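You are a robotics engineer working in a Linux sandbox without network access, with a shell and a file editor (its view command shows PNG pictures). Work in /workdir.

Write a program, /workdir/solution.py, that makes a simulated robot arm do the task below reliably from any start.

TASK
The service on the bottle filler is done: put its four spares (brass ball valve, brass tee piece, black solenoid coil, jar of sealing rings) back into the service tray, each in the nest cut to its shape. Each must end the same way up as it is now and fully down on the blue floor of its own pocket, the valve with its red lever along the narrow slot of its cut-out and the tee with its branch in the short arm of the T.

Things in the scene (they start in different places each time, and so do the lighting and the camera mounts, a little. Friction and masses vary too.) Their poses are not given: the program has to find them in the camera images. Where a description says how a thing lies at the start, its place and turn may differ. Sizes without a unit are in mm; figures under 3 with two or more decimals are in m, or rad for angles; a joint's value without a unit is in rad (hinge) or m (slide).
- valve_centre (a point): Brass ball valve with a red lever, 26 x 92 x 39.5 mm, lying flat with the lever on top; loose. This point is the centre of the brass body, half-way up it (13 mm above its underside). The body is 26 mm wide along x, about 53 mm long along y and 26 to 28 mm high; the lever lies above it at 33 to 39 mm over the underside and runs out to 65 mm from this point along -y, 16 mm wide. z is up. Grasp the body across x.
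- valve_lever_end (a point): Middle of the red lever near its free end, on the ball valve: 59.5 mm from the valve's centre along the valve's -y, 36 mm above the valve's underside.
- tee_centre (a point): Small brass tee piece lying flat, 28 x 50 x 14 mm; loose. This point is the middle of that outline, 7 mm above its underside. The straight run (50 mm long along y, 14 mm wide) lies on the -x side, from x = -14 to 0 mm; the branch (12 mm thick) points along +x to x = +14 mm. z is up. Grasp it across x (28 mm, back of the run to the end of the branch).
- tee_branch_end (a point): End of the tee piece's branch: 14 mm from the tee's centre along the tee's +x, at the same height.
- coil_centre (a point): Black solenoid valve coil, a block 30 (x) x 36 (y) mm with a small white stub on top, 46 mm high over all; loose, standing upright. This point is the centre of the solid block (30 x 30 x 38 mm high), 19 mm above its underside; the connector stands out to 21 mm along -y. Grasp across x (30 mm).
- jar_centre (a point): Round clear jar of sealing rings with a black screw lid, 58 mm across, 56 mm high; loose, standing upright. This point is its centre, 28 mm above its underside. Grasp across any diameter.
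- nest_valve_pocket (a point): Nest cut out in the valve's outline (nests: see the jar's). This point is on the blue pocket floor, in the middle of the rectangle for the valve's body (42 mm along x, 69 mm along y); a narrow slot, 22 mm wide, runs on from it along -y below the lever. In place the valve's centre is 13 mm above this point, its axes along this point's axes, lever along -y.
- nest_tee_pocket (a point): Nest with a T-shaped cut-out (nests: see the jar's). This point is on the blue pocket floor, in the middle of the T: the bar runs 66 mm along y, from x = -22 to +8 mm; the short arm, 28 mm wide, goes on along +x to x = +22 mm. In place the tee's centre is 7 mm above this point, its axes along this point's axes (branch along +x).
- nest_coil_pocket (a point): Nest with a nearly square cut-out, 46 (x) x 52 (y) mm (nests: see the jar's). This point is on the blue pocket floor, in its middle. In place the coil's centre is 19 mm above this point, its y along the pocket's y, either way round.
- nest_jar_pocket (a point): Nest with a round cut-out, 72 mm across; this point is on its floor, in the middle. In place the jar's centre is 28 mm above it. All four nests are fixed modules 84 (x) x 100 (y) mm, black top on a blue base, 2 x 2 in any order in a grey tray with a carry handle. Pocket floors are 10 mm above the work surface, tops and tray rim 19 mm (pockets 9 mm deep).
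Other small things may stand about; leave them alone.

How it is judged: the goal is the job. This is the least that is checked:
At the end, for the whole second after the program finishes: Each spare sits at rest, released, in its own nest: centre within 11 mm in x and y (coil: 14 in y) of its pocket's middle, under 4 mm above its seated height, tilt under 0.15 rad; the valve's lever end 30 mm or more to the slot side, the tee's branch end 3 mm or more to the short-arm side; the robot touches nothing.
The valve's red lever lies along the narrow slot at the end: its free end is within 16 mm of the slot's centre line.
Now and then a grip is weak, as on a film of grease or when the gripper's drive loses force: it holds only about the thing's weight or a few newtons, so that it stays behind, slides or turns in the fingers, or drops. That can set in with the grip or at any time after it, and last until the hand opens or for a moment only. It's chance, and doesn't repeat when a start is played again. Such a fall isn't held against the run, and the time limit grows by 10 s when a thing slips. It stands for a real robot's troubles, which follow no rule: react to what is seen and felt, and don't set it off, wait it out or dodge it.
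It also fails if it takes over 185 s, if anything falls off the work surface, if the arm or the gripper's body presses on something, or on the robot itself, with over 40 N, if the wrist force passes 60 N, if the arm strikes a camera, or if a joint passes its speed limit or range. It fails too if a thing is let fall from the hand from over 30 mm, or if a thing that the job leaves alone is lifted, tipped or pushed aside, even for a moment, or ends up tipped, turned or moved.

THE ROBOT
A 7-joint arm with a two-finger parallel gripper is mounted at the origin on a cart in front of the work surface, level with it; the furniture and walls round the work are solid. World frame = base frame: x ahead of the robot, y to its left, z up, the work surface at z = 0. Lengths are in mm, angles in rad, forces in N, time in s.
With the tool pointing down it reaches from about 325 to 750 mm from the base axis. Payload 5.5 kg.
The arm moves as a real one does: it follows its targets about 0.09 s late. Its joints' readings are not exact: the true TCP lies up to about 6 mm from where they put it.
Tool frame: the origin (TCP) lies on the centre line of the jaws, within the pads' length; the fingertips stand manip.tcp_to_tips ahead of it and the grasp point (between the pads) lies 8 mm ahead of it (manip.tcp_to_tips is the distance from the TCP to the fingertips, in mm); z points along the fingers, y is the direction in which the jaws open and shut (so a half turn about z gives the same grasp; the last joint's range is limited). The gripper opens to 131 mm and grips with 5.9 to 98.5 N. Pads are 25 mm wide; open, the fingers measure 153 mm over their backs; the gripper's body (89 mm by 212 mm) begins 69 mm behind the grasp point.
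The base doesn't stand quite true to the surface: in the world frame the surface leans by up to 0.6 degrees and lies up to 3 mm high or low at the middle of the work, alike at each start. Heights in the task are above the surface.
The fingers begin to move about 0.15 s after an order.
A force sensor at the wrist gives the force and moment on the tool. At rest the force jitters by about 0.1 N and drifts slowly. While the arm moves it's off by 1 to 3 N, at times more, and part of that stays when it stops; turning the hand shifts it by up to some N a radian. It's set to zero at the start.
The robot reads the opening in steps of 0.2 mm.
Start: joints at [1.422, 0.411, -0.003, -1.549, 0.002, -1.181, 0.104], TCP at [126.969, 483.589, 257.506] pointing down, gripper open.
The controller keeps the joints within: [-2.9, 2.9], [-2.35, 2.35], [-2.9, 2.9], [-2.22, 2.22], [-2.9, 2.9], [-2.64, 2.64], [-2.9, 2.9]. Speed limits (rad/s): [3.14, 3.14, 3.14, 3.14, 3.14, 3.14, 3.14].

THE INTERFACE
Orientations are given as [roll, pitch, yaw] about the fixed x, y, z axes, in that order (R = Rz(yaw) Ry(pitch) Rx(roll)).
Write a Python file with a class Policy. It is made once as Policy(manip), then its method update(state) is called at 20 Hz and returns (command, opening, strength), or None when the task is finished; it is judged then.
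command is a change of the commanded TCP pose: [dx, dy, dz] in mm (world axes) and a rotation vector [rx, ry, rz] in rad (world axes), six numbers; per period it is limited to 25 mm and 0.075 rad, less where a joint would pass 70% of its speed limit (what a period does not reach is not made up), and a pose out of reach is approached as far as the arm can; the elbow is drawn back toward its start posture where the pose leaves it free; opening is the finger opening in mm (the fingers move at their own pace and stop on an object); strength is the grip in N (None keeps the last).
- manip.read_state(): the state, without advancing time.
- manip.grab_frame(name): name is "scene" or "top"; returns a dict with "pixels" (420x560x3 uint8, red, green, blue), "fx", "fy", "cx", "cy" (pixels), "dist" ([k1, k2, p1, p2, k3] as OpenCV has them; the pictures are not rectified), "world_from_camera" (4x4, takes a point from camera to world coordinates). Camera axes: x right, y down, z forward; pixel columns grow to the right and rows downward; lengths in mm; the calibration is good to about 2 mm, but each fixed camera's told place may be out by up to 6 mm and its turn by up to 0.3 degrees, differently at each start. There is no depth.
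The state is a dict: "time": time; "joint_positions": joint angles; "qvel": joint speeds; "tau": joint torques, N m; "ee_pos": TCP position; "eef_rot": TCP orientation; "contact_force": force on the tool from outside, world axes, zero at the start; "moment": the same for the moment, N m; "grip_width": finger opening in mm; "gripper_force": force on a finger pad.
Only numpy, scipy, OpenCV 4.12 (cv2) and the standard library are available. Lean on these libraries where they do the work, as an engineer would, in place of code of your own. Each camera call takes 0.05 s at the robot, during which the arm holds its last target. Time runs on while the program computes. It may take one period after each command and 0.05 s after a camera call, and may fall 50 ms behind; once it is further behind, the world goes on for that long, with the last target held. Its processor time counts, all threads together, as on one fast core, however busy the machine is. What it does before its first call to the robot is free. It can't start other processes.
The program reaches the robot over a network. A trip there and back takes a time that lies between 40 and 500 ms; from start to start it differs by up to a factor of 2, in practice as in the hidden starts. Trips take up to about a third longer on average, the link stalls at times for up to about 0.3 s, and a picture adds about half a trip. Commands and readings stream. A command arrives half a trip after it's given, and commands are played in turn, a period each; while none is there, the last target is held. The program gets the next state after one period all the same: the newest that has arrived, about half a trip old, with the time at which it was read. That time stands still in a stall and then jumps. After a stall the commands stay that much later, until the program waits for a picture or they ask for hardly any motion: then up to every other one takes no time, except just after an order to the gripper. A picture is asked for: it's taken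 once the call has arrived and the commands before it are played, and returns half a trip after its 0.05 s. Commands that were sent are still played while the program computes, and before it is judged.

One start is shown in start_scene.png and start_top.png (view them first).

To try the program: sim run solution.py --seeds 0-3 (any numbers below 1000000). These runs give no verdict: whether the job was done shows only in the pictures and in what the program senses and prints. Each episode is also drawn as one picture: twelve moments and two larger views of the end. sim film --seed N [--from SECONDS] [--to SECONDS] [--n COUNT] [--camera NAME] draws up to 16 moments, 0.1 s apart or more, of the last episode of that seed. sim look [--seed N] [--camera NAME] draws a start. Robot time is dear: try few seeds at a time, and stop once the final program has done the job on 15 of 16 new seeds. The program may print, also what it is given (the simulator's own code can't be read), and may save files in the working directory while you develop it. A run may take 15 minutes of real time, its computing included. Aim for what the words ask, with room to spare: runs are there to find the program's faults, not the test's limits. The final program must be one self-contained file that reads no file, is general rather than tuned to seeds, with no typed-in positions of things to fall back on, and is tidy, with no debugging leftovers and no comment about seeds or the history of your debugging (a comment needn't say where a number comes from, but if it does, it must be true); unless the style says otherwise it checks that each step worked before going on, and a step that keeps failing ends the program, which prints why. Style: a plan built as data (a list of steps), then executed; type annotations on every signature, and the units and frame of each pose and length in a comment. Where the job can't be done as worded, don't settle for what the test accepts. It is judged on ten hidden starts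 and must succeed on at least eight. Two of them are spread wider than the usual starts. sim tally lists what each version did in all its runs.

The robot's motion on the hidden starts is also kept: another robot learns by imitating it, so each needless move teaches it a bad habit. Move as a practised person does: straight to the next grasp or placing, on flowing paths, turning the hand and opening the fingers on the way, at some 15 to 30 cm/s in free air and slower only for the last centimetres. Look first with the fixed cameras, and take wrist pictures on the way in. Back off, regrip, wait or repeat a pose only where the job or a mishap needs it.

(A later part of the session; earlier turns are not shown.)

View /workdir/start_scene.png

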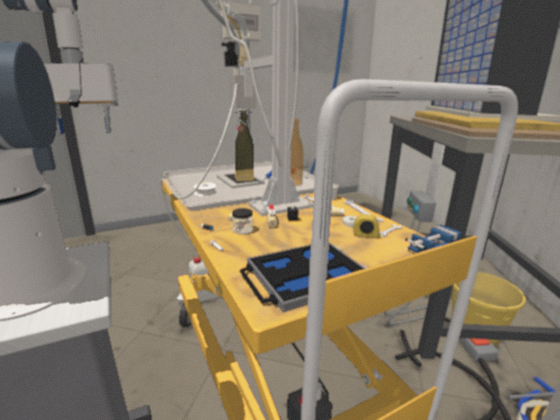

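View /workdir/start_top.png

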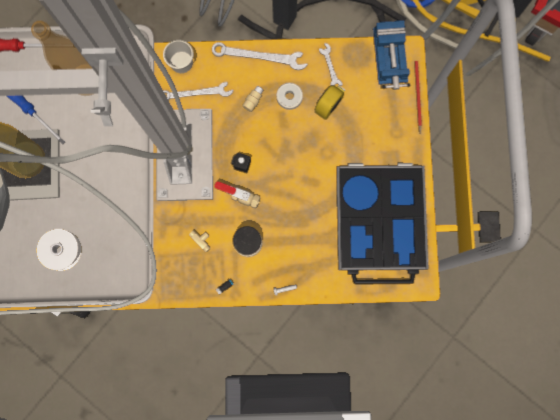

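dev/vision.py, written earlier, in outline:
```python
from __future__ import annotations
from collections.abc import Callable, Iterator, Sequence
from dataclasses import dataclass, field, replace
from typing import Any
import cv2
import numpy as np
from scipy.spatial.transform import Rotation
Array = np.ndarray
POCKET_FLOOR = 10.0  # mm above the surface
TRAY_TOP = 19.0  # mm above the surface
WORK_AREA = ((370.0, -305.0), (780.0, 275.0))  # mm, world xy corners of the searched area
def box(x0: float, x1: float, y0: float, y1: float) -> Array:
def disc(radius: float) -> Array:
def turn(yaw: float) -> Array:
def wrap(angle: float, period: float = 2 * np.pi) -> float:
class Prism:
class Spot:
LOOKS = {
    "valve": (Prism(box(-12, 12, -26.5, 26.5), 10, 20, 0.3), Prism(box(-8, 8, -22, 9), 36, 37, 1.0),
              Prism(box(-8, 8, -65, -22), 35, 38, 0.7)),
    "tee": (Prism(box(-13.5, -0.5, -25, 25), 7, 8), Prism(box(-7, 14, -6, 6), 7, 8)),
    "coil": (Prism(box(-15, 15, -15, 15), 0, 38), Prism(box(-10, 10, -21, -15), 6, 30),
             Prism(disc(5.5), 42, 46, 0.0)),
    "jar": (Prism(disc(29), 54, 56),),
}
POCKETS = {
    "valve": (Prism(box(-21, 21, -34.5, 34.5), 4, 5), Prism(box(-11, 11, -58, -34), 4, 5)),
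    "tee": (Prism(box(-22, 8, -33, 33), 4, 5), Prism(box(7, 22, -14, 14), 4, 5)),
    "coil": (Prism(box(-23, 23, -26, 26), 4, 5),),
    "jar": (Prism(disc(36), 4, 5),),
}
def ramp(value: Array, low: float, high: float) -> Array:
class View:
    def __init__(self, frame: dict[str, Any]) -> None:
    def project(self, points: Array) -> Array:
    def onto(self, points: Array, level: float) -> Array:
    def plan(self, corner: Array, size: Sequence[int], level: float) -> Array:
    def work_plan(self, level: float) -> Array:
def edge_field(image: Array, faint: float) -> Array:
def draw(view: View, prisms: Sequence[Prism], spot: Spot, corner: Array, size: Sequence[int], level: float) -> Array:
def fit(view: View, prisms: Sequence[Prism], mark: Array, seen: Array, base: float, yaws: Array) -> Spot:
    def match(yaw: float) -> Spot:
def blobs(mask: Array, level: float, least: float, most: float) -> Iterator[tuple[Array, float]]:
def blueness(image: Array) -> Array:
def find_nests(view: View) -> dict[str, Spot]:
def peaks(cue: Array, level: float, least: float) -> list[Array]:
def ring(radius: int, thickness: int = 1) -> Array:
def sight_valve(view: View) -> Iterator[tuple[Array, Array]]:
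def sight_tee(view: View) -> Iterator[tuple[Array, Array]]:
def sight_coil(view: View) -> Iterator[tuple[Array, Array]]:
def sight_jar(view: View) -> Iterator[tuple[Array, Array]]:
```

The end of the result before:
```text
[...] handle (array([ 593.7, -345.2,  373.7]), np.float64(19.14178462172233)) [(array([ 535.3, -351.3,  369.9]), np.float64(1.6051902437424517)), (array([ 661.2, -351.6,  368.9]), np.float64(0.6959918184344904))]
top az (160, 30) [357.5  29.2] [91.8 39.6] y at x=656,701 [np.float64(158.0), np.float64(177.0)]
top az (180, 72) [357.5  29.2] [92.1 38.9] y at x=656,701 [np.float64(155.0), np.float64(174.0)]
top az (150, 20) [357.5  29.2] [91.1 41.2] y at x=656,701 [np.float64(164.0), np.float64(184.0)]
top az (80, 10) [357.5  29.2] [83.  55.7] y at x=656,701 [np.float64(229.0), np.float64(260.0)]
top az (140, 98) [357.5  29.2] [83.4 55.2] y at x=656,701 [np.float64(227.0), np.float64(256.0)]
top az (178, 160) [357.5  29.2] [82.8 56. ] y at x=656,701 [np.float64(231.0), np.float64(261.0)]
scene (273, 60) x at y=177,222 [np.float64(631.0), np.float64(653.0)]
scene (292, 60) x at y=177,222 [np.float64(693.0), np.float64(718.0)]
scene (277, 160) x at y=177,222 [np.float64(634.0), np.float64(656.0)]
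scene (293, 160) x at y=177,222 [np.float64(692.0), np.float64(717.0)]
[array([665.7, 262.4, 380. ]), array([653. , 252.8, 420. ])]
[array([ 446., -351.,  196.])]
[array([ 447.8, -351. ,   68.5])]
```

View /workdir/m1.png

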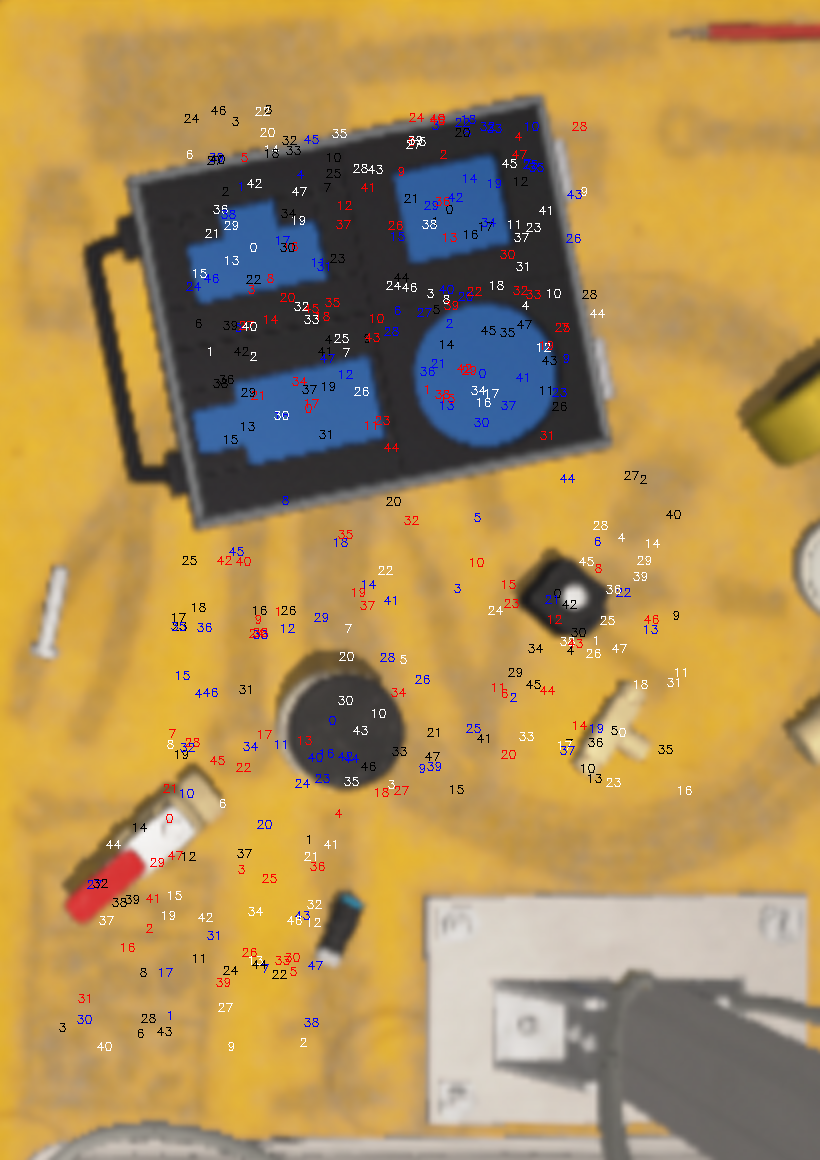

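```bash
cd /workdir; cat > dev/hand.py <<'E'
from vision import *
from scipy.optimize import least_squares
JOINT_AXES = np.array([[0, 0, 1], [0, 1, 0], [0, 0, 1], [0, -1, 0], [0, 0, 1], [0, -1, 0], [0, 0, 1]], float)
LINKS = np.array([[0, 0, 355.4], [0, 119.4, 0], [0, 0, 436.3], [0, -97.7, 0], [0, 0, 349.4], [0, -74.2, 0], [0, 0, 365.2]])
def joint_origins(q):
    frame, origins = np.eye(3), [np.zeros(3)]
    for step, link in zip(Rotation.from_rotvec(JOINT_AXES * q[:, None]).as_matrix(), LINKS):
        frame = frame @ step
        origins.append(origins[-1] + frame @ link)
    return np.array(origins)
def tube(a,b,r):
    frame=np.linalg.svd((b-a)[None])[2][1:]
    return np.vstack([a+disc(r)@frame,b+disc(r)@frame])
def arm_cover(view,st):
    o=joint_origins(st['joint_positions']);R=Rotation.from_euler('xyz',st['eef_rot']).as_matrix()
    w=(o[5]-o[6])/74.2;e=(o[3]-o[4])/97.7
    solids=[tube(o[6]-28*w,o[6]+145*w,52),tube(o[4],o[5],64),tube(o[4]-45*e,o[4]+185*e,80),tube(o[6],o[7]-R[:,2]*176,42),
      o[7]+np.array([[x,y,z] for x in(-25,-68) for y in(-22,30) for z in(-50,-180)])@R.T]
    m=np.zeros(view.pixels.shape[:2],np.uint8)
    for s in solids: cv2.fillConvexPoly(m,cv2.convexHull(view.project(s).round().astype(np.int32)),1)
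    return cv2.dilate(m,ring(4,-1))
def outline(view,st,par,shift=(0,0)):
    a,b,r,H,B,dyaw=par
    R=Rotation.from_euler('xyz',st['eef_rot']).as_matrix()
    ring_=(disc(r)+np.sign(disc(r)+1e-6*disc(r)[:,::-1]*[-1,1])*[a-r,b-r])@turn(dyaw).T
    P=np.vstack([np.c_[ring_,np.full(32,z)] for z in(-H,-B)])@R.T+st['ee_pos']+[*shift,0]
    return cv2.convexHull(view.project(P).astype(np.float32))[:,0]
def samples(h):
    d=np.roll(h,-1,0)-h;L=np.linalg.norm(d,axis=1);c=np.r_[0,L.cumsum()];s=np.arange(0,c[-1],1.5);i=np.searchsorted(c,s,'right')-1
    t=d[i]/L[i,None];return h[i]+t*(s-c[i])[:,None],np.c_[t[:,1],-t[:,0]]
def rd(im,p): return cv2.remap(im,p.astype(np.float32),None,cv2.INTER_LINEAR)
def measure(view,st,par):
    p,n=samples(outline(view,st,par));cov=arm_cover(view,st)
    ok=rd(cov,p[None])[0]==0;p,n=p[ok],n[ok]
    R_,B_=view.pixels[...,0],view.pixels[...,2];y=ramp((R_-B_)/(R_+B_+1),.1,.25)
    sh=np.stack(np.meshgrid(np.arange(-12,13),np.arange(-12,13)),-1).reshape(-1,1,2)
    sc=(rd(y,p+sh+1.5*n)-rd(y,p+sh-1.5*n)).sum(1);s=sh[sc.argmax(),0]
    u=np.arange(-3.5,3.6,.25);Q=(p+s)[:,None]+u[:,None]*n[:,None]
    prof=rd(R_-B_,Q);yy=rd(y,Q);lo,hi=prof[:,:3].mean(1),prof[:,-3:].mean(1)
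    good=(yy[:,-3:].min(1)>.9)&(yy[:,:3].max(1)<.1)
    d=3.5+.125-.25*np.clip((prof-lo[:,None])/(hi-lo+1e-6)[:,None],0,1).sum(1)
    return (p+s+d[:,None]*n)[good],n[good],s
if __name__=='__main__':
    import pickle,glob
    np.set_printoptions(precision=2,suppress=True,linewidth=200)
    D=[]
    for k,fn in enumerate(['data/p1_0.pkl']+sorted(glob.glob('data/p[23]_*'))):
        for f,st,*_ in pickle.load(open(fn,'rb'))[0][1:]:
            if st['ee_pos'][0]>350: D.append((k,View(f['top']),st))
    par=np.array([28,106,10,176,61,0.])
    for it in range(2):
        M=[measure(v,st,par) for k,v,st in D]
        def res1(v,st,m,par,sh):
            h=outline(v,st,par,sh);return np.array([-cv2.pointPolygonTest(h,tuple(map(float,p)),True) for p in m[0]])
        def res(x): return np.concatenate([res1(v,st,m,np.r_[x[:4],61,x[4]/100],x[5+2*k:7+2*k]) for (k,v,st),m in zip(D,M)])
        r=least_squares(lambda x:res(x-100),np.r_[par[:4],0,np.zeros(10)]+100,loss='soft_l1',f_scale=.3,diff_step=1e-3);x=r.x-100;print(x,r.fun.std());par=np.r_[x[:4],61,x[4]/100]
    tiles=[]
    for (k,v,st),m in zip(D,M):
        if len(m[0])>5:
            r=least_squares(lambda s:res1(v,st,m,par,s-100),np.zeros(2)+100,loss='soft_l1',f_scale=.3,diff_step=1e-3);print(k,st['ee_pos'],st['eef_rot'][2].round(2),len(m[0]),np.linalg.eigvalsh(m[1].T@m[1]),r.x-100,r.fun.std().round(2))
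        c=v.project(st['ee_pos']+[0,0,170]).astype(int);im=np.pad(v.pixels,((100,100),(100,100),(0,0)));cov=np.pad(arm_cover(v,st),100);im[cov>0]*=.7
        im=cv2.resize(im[c[1]+20:c[1]+180,c[0]+20:c[0]+180].astype(np.uint8)[...,::-1],None,fx=2,fy=2)
        for p in m[0]: cv2.circle(im,((p-c+80+.25)*2).round().astype(int),1,(0,0,255),-1)
        tiles.append(im)
    tiles+=[tiles[0]*0]*(20-len(tiles))
    cv2.imwrite('m1.png',np.vstack([np.hstack(tiles[i:i+5]) for i in range(0,20,5)]))
E
python3 dev/hand.py
```

View /workdir/m1.png

```text
Traceback (most recent call last):
  File "/workdir/dev/hand.py", line 52, in <module>
    M=[measure(v,st,par) for k,v,st in D]
       ~~~~~~~^^^^^^^^^^
  File "/workdir/dev/hand.py", line 37, in measure
    sc=(rd(y,p+sh+1.5*n)-rd(y,p+sh-1.5*n)).sum(1);s=sh[sc.argmax(),0]
        ~~^^^^^^^^^^^^^^
  File "/workdir/dev/hand.py", line 31, in rd
    def rd(im,p): return cv2.remap(im,p.astype(np.float32),None,cv2.INTER_LINEAR)
                         ~~~~~~~~~^^^^^^^^^^^^^^^^^^^^^^^^^^^^^^^^^^^^^^^^^^^^^^^
cv2.error: OpenCV(4.12.0) /io/opencv/modules/imgproc/src/imgwarp.cpp:1703: error: (-215:Assertion failed) !_map1.empty() in function 'remap'
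```

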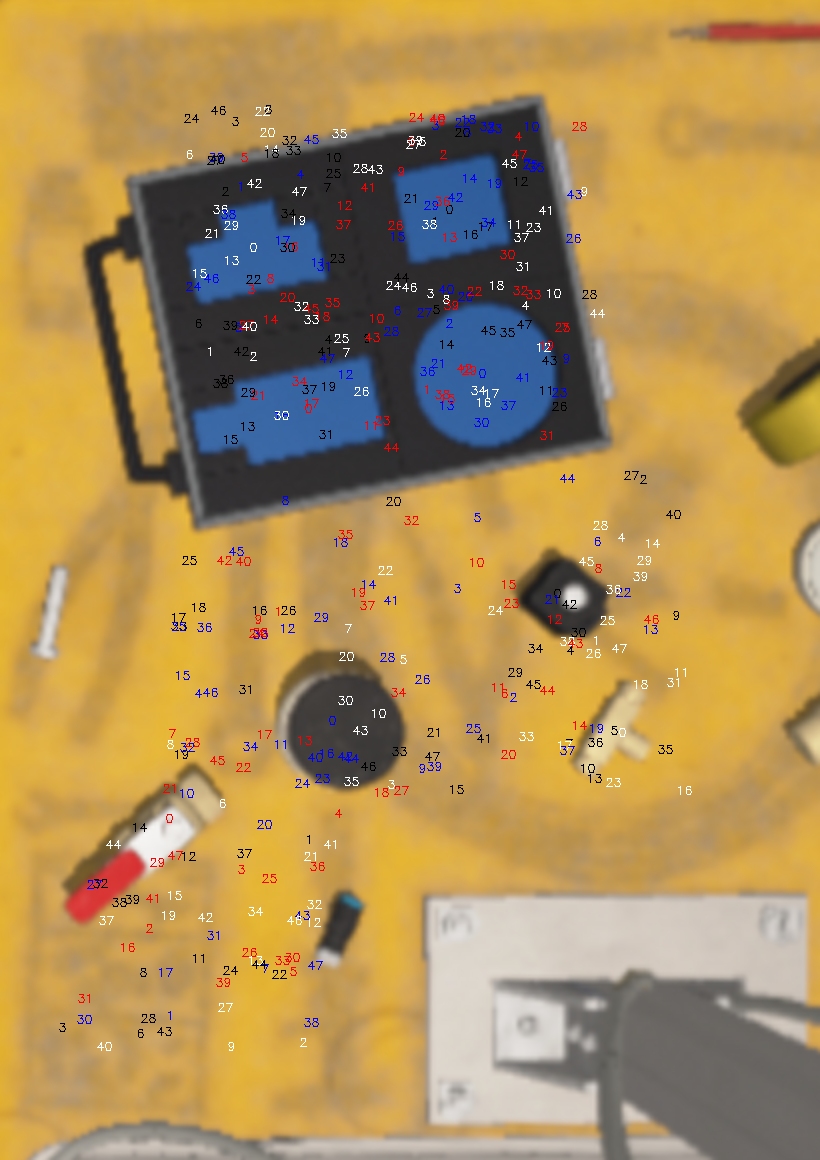

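```bash
cd /workdir; sed -i 's/^    R_,B_=view.pixels/    if len(p)==0: return p,n,0\n    R_,B_=view.pixels/' dev/hand.py; python3 dev/hand.py
```

View /workdir/m1.png

```text
[ 26.55 105.64   9.27 190.96   0.1    6.24   4.74   1.68  -1.36  -6.19   1.87  -0.43   7.41  -3.32   4.09] 2.573025901217302
[ 26.7  105.94   9.05 189.6    0.13   6.36   4.95   1.7   -1.12  -6.12   2.16  -0.4    7.72  -3.31   4.53] 2.6803215238990323
0 [451.62 102.74 152.37] 1.57 60 [12.58 47.42] [5.22 5.13] 0.27
0 [451.53 103.34 102.32] -0.0 73 [23.97 49.03] [6.28 5.1 ] 0.24
0 [621.48   3.04 102.13] -1.57 47 [15.71 31.29] [9.53 4.6 ] 0.25
0 [ 601.61 -176.96  102.45] -0.0 33 [12.72 20.28] [9.35 3.93] 0.57
0 [ 481.62 -116.87  102.44] 1.57 23 [ 3.43 19.57] [ 5.59 13.42] 0.42
1 [453.96 181.98  28.9 ] 0.8 53 [20.37 32.63] [ 1.81 -1.32] 0.44
1 [459.98 -10.03  28.92] -0.0 36 [ 0.87 35.13] [ 1.78 -1.86] 0.22
1 [679.45 -20.04  27.72] 1.2 10 [2.9 7.1] [-1.11  0.1 ] 0.18
2 [444.14 105.99  25.97] 0.4 60 [22.93 37.07] [-5.74  1.67] 0.26
2 [679.9  -19.88  25.9 ] -0.5 37 [ 6.12 30.88] [-8.03  4.11] 0.6
2 [ 713.8  -184.47   25.82] 0.3 16 [ 5.96 10.04] [-0.76 -2.75] 0.51
3 [482.02 181.93  25.98] 0.4 70 [23.23 46.77] [-0.66  6.6 ] 0.33
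3 [679.97 -19.86  25.94] -0.5 58 [23.39 34.61] [0.06 8.47] 0.61
3 [ 719.86 -170.27   25.87] 0.3 22 [ 3.05 18.95] [4.99 6.23] 0.88
4 [449.76  99.8  109.88] 3.0 80 [24.38 55.62] [-3.38  5.38] 0.27
4 [449.77  99.06 109.58] -2.79 58 [23.97 34.03] [-3.3   4.43] 0.27
4 [560.23 -99.85 110.28] -1.0 8 [2.35 5.65] [-9.43 16.22] 0.95
4 [ 560.08 -100.06  110.26] 2.98 28 [ 7.53 20.47] [ 20.45 -13.16] 0.49
```

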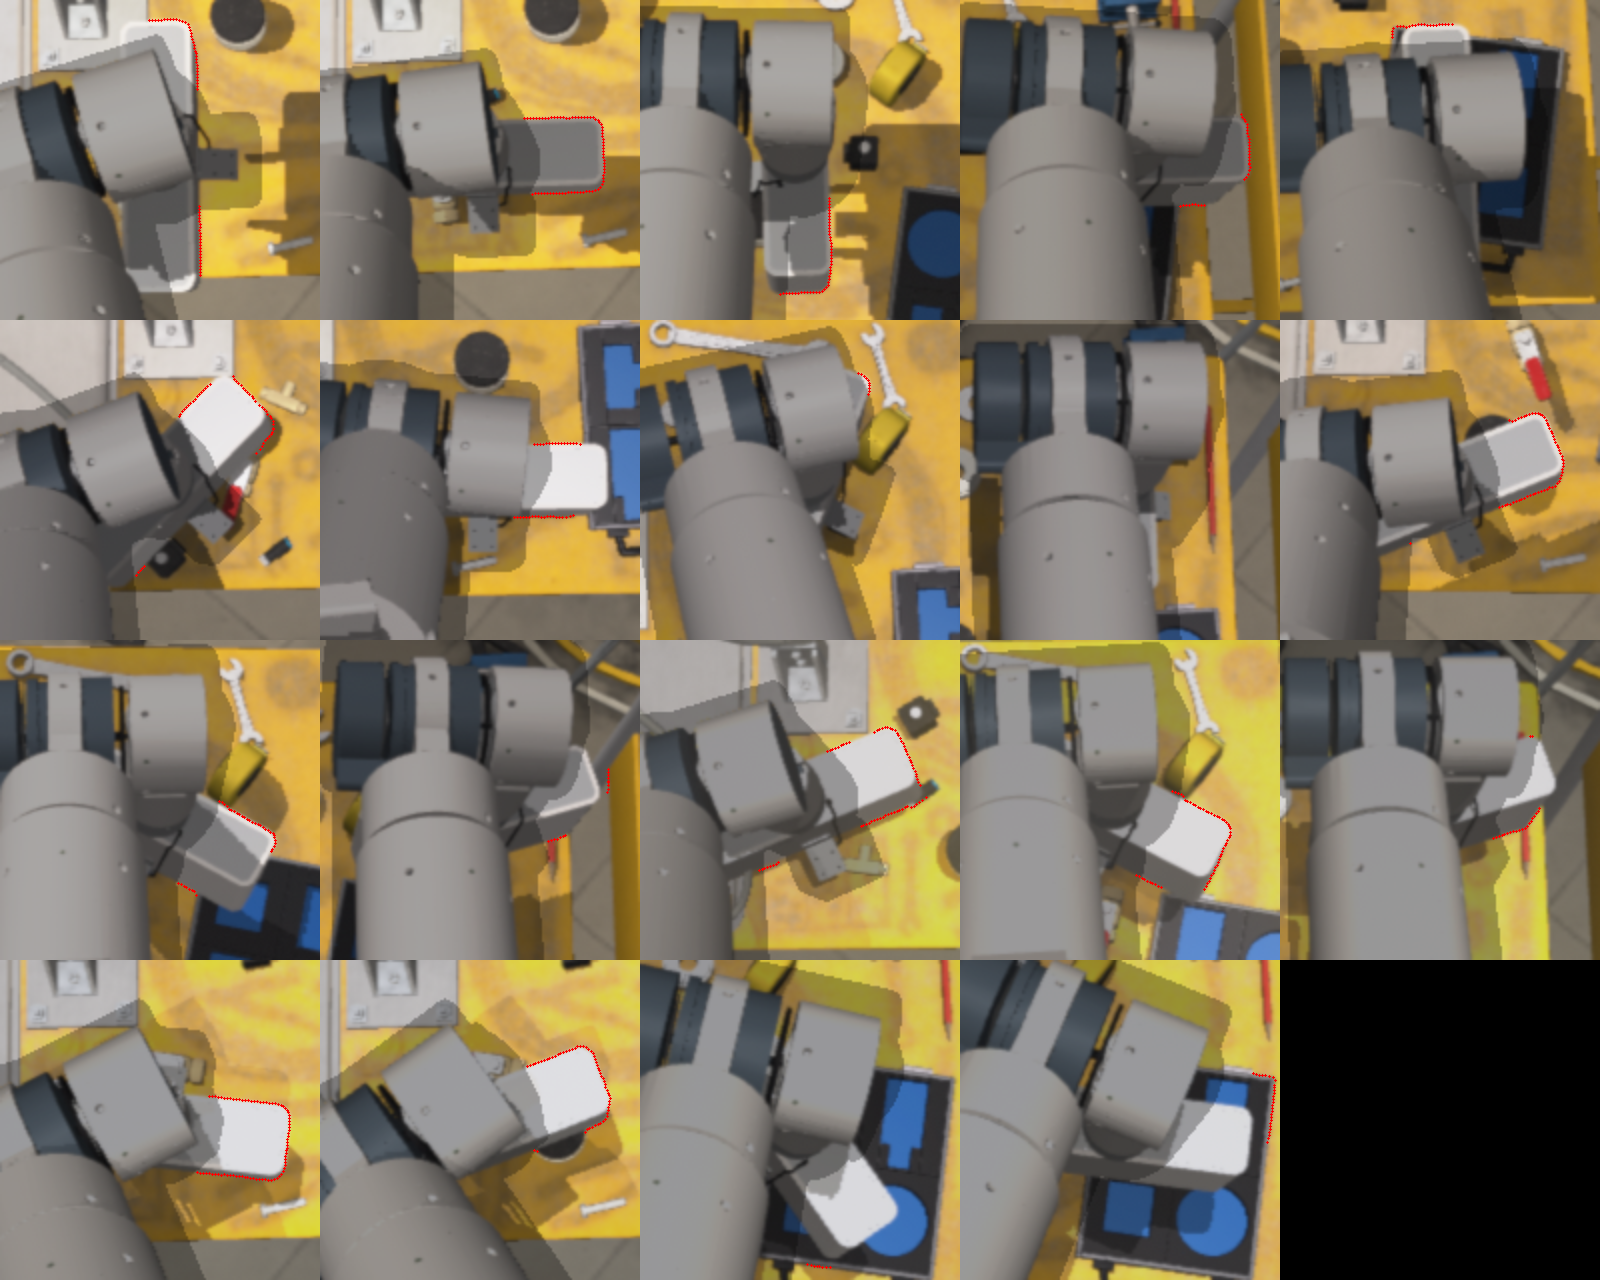

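```bash
cd /workdir; sed -i "s/if st\['ee_pos'\]\[0\]>350:/if st['ee_pos'][0]>350 and st['ee_pos'][1]>-50 and not (st['ee_pos'][0]>670 and k==1):/; s/np.r_\[x\[:4\],61,x\[4\]\/100\]/np.r_[x[:4],x[15],x[4]\/100]/g; s/np.zeros(10)\]+100/np.zeros(10),par[4]]+100/" dev/hand.py; python3 dev/hand.py
```

```text
[ 28.13 106.17  11.45 179.1    0.47   7.17   5.73   2.32  -1.1   -5.48   2.34   0.33   7.01  -2.91   4.92  72.12] 0.46666548049352574
[ 28.11 106.12  11.21 178.78   0.47   7.24   5.75   2.46  -1.21  -5.46   2.37   0.4    6.93  -2.92   4.86  70.91] 0.4660613429417278
0 [451.62 102.74 152.37] 1.57 61 [12.1 48.9] [7.28 6.05] 0.18
0 [451.53 103.34 102.32] -0.0 73 [24.23 48.77] [6.78 5.16] 0.26
0 [621.48   3.04 102.13] -1.57 48 [15.25 32.75] [8.16 5.54] 0.18
1 [453.96 181.98  28.9 ] 0.8 53 [19.69 33.31] [ 2.44 -1.21] 0.46
1 [459.98 -10.03  28.92] -0.0 37 [ 1.06 35.94] [  2.43 -12.71] 0.2
2 [444.14 105.99  25.97] 0.4 61 [23.09 37.91] [-4.88  1.54] 0.5
2 [679.9  -19.88  25.9 ] -0.5 38 [ 5.7 32.3] [-6.39  3.23] 0.33
3 [482.02 181.93  25.98] 0.4 71 [22.76 48.24] [-0.06  6.85] 0.39
3 [679.97 -19.86  25.94] -0.5 57 [22.42 34.58] [1.49 7.67] 0.36
4 [449.76  99.8  109.88] 3.0 81 [24.35 56.65] [-2.93  5.38] 0.15
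4 [449.77  99.06 109.58] -2.79 59 [24.05 34.95] [-2.66  4.22] 0.3
```

```bash
cd /workdir; cat > dev/t5.py <<'E'
import sys,pickle,glob;sys.path.insert(0,'dev')
from vision import *
fs=['data/p1_0.pkl']+sorted(glob.glob('data/p[23]_*'));off=[(7.2,5.7),(2.4,-1.2),(-5.5,2.4),(.4,7),(-2.9,4.9)]
V=[View(pickle.load(open(f,'rb'))[0][0][0]['top']) for f in fs]
out=[]
for z,c in((370,(400,-400)),(200,(400,-400)),(96,(400,-400)),(0,(560,120)),(200,(560,120)),(400,(560,120))):
    im=np.mean([v.plan(np.array(c)+o,(180,140),z) for v,o in zip(V,off)],0).astype(np.uint8)[...,::-1];im=cv2.resize(im,None,fx=3,fy=3)
    for x in range(0,180,20): cv2.line(im,(3*x+1,0),(3*x+1,999),(0,0,255));cv2.putText(im,str(c[0]+x),(3*x,10),0,.4,(255,0,0))
    for x in range(0,140,20): cv2.line(im,(0,3*x+1),(999,3*x+1),(0,0,255));cv2.putText(im,str(c[1]+x),(0,3*x),0,.4,(255,0,0))
    out.append(im)
cv2.imwrite('m1.png',np.vstack([np.hstack(out[:3]),np.hstack(out[3:])]))
E
python3 dev/t5.py
```

View /workdir/m1.png

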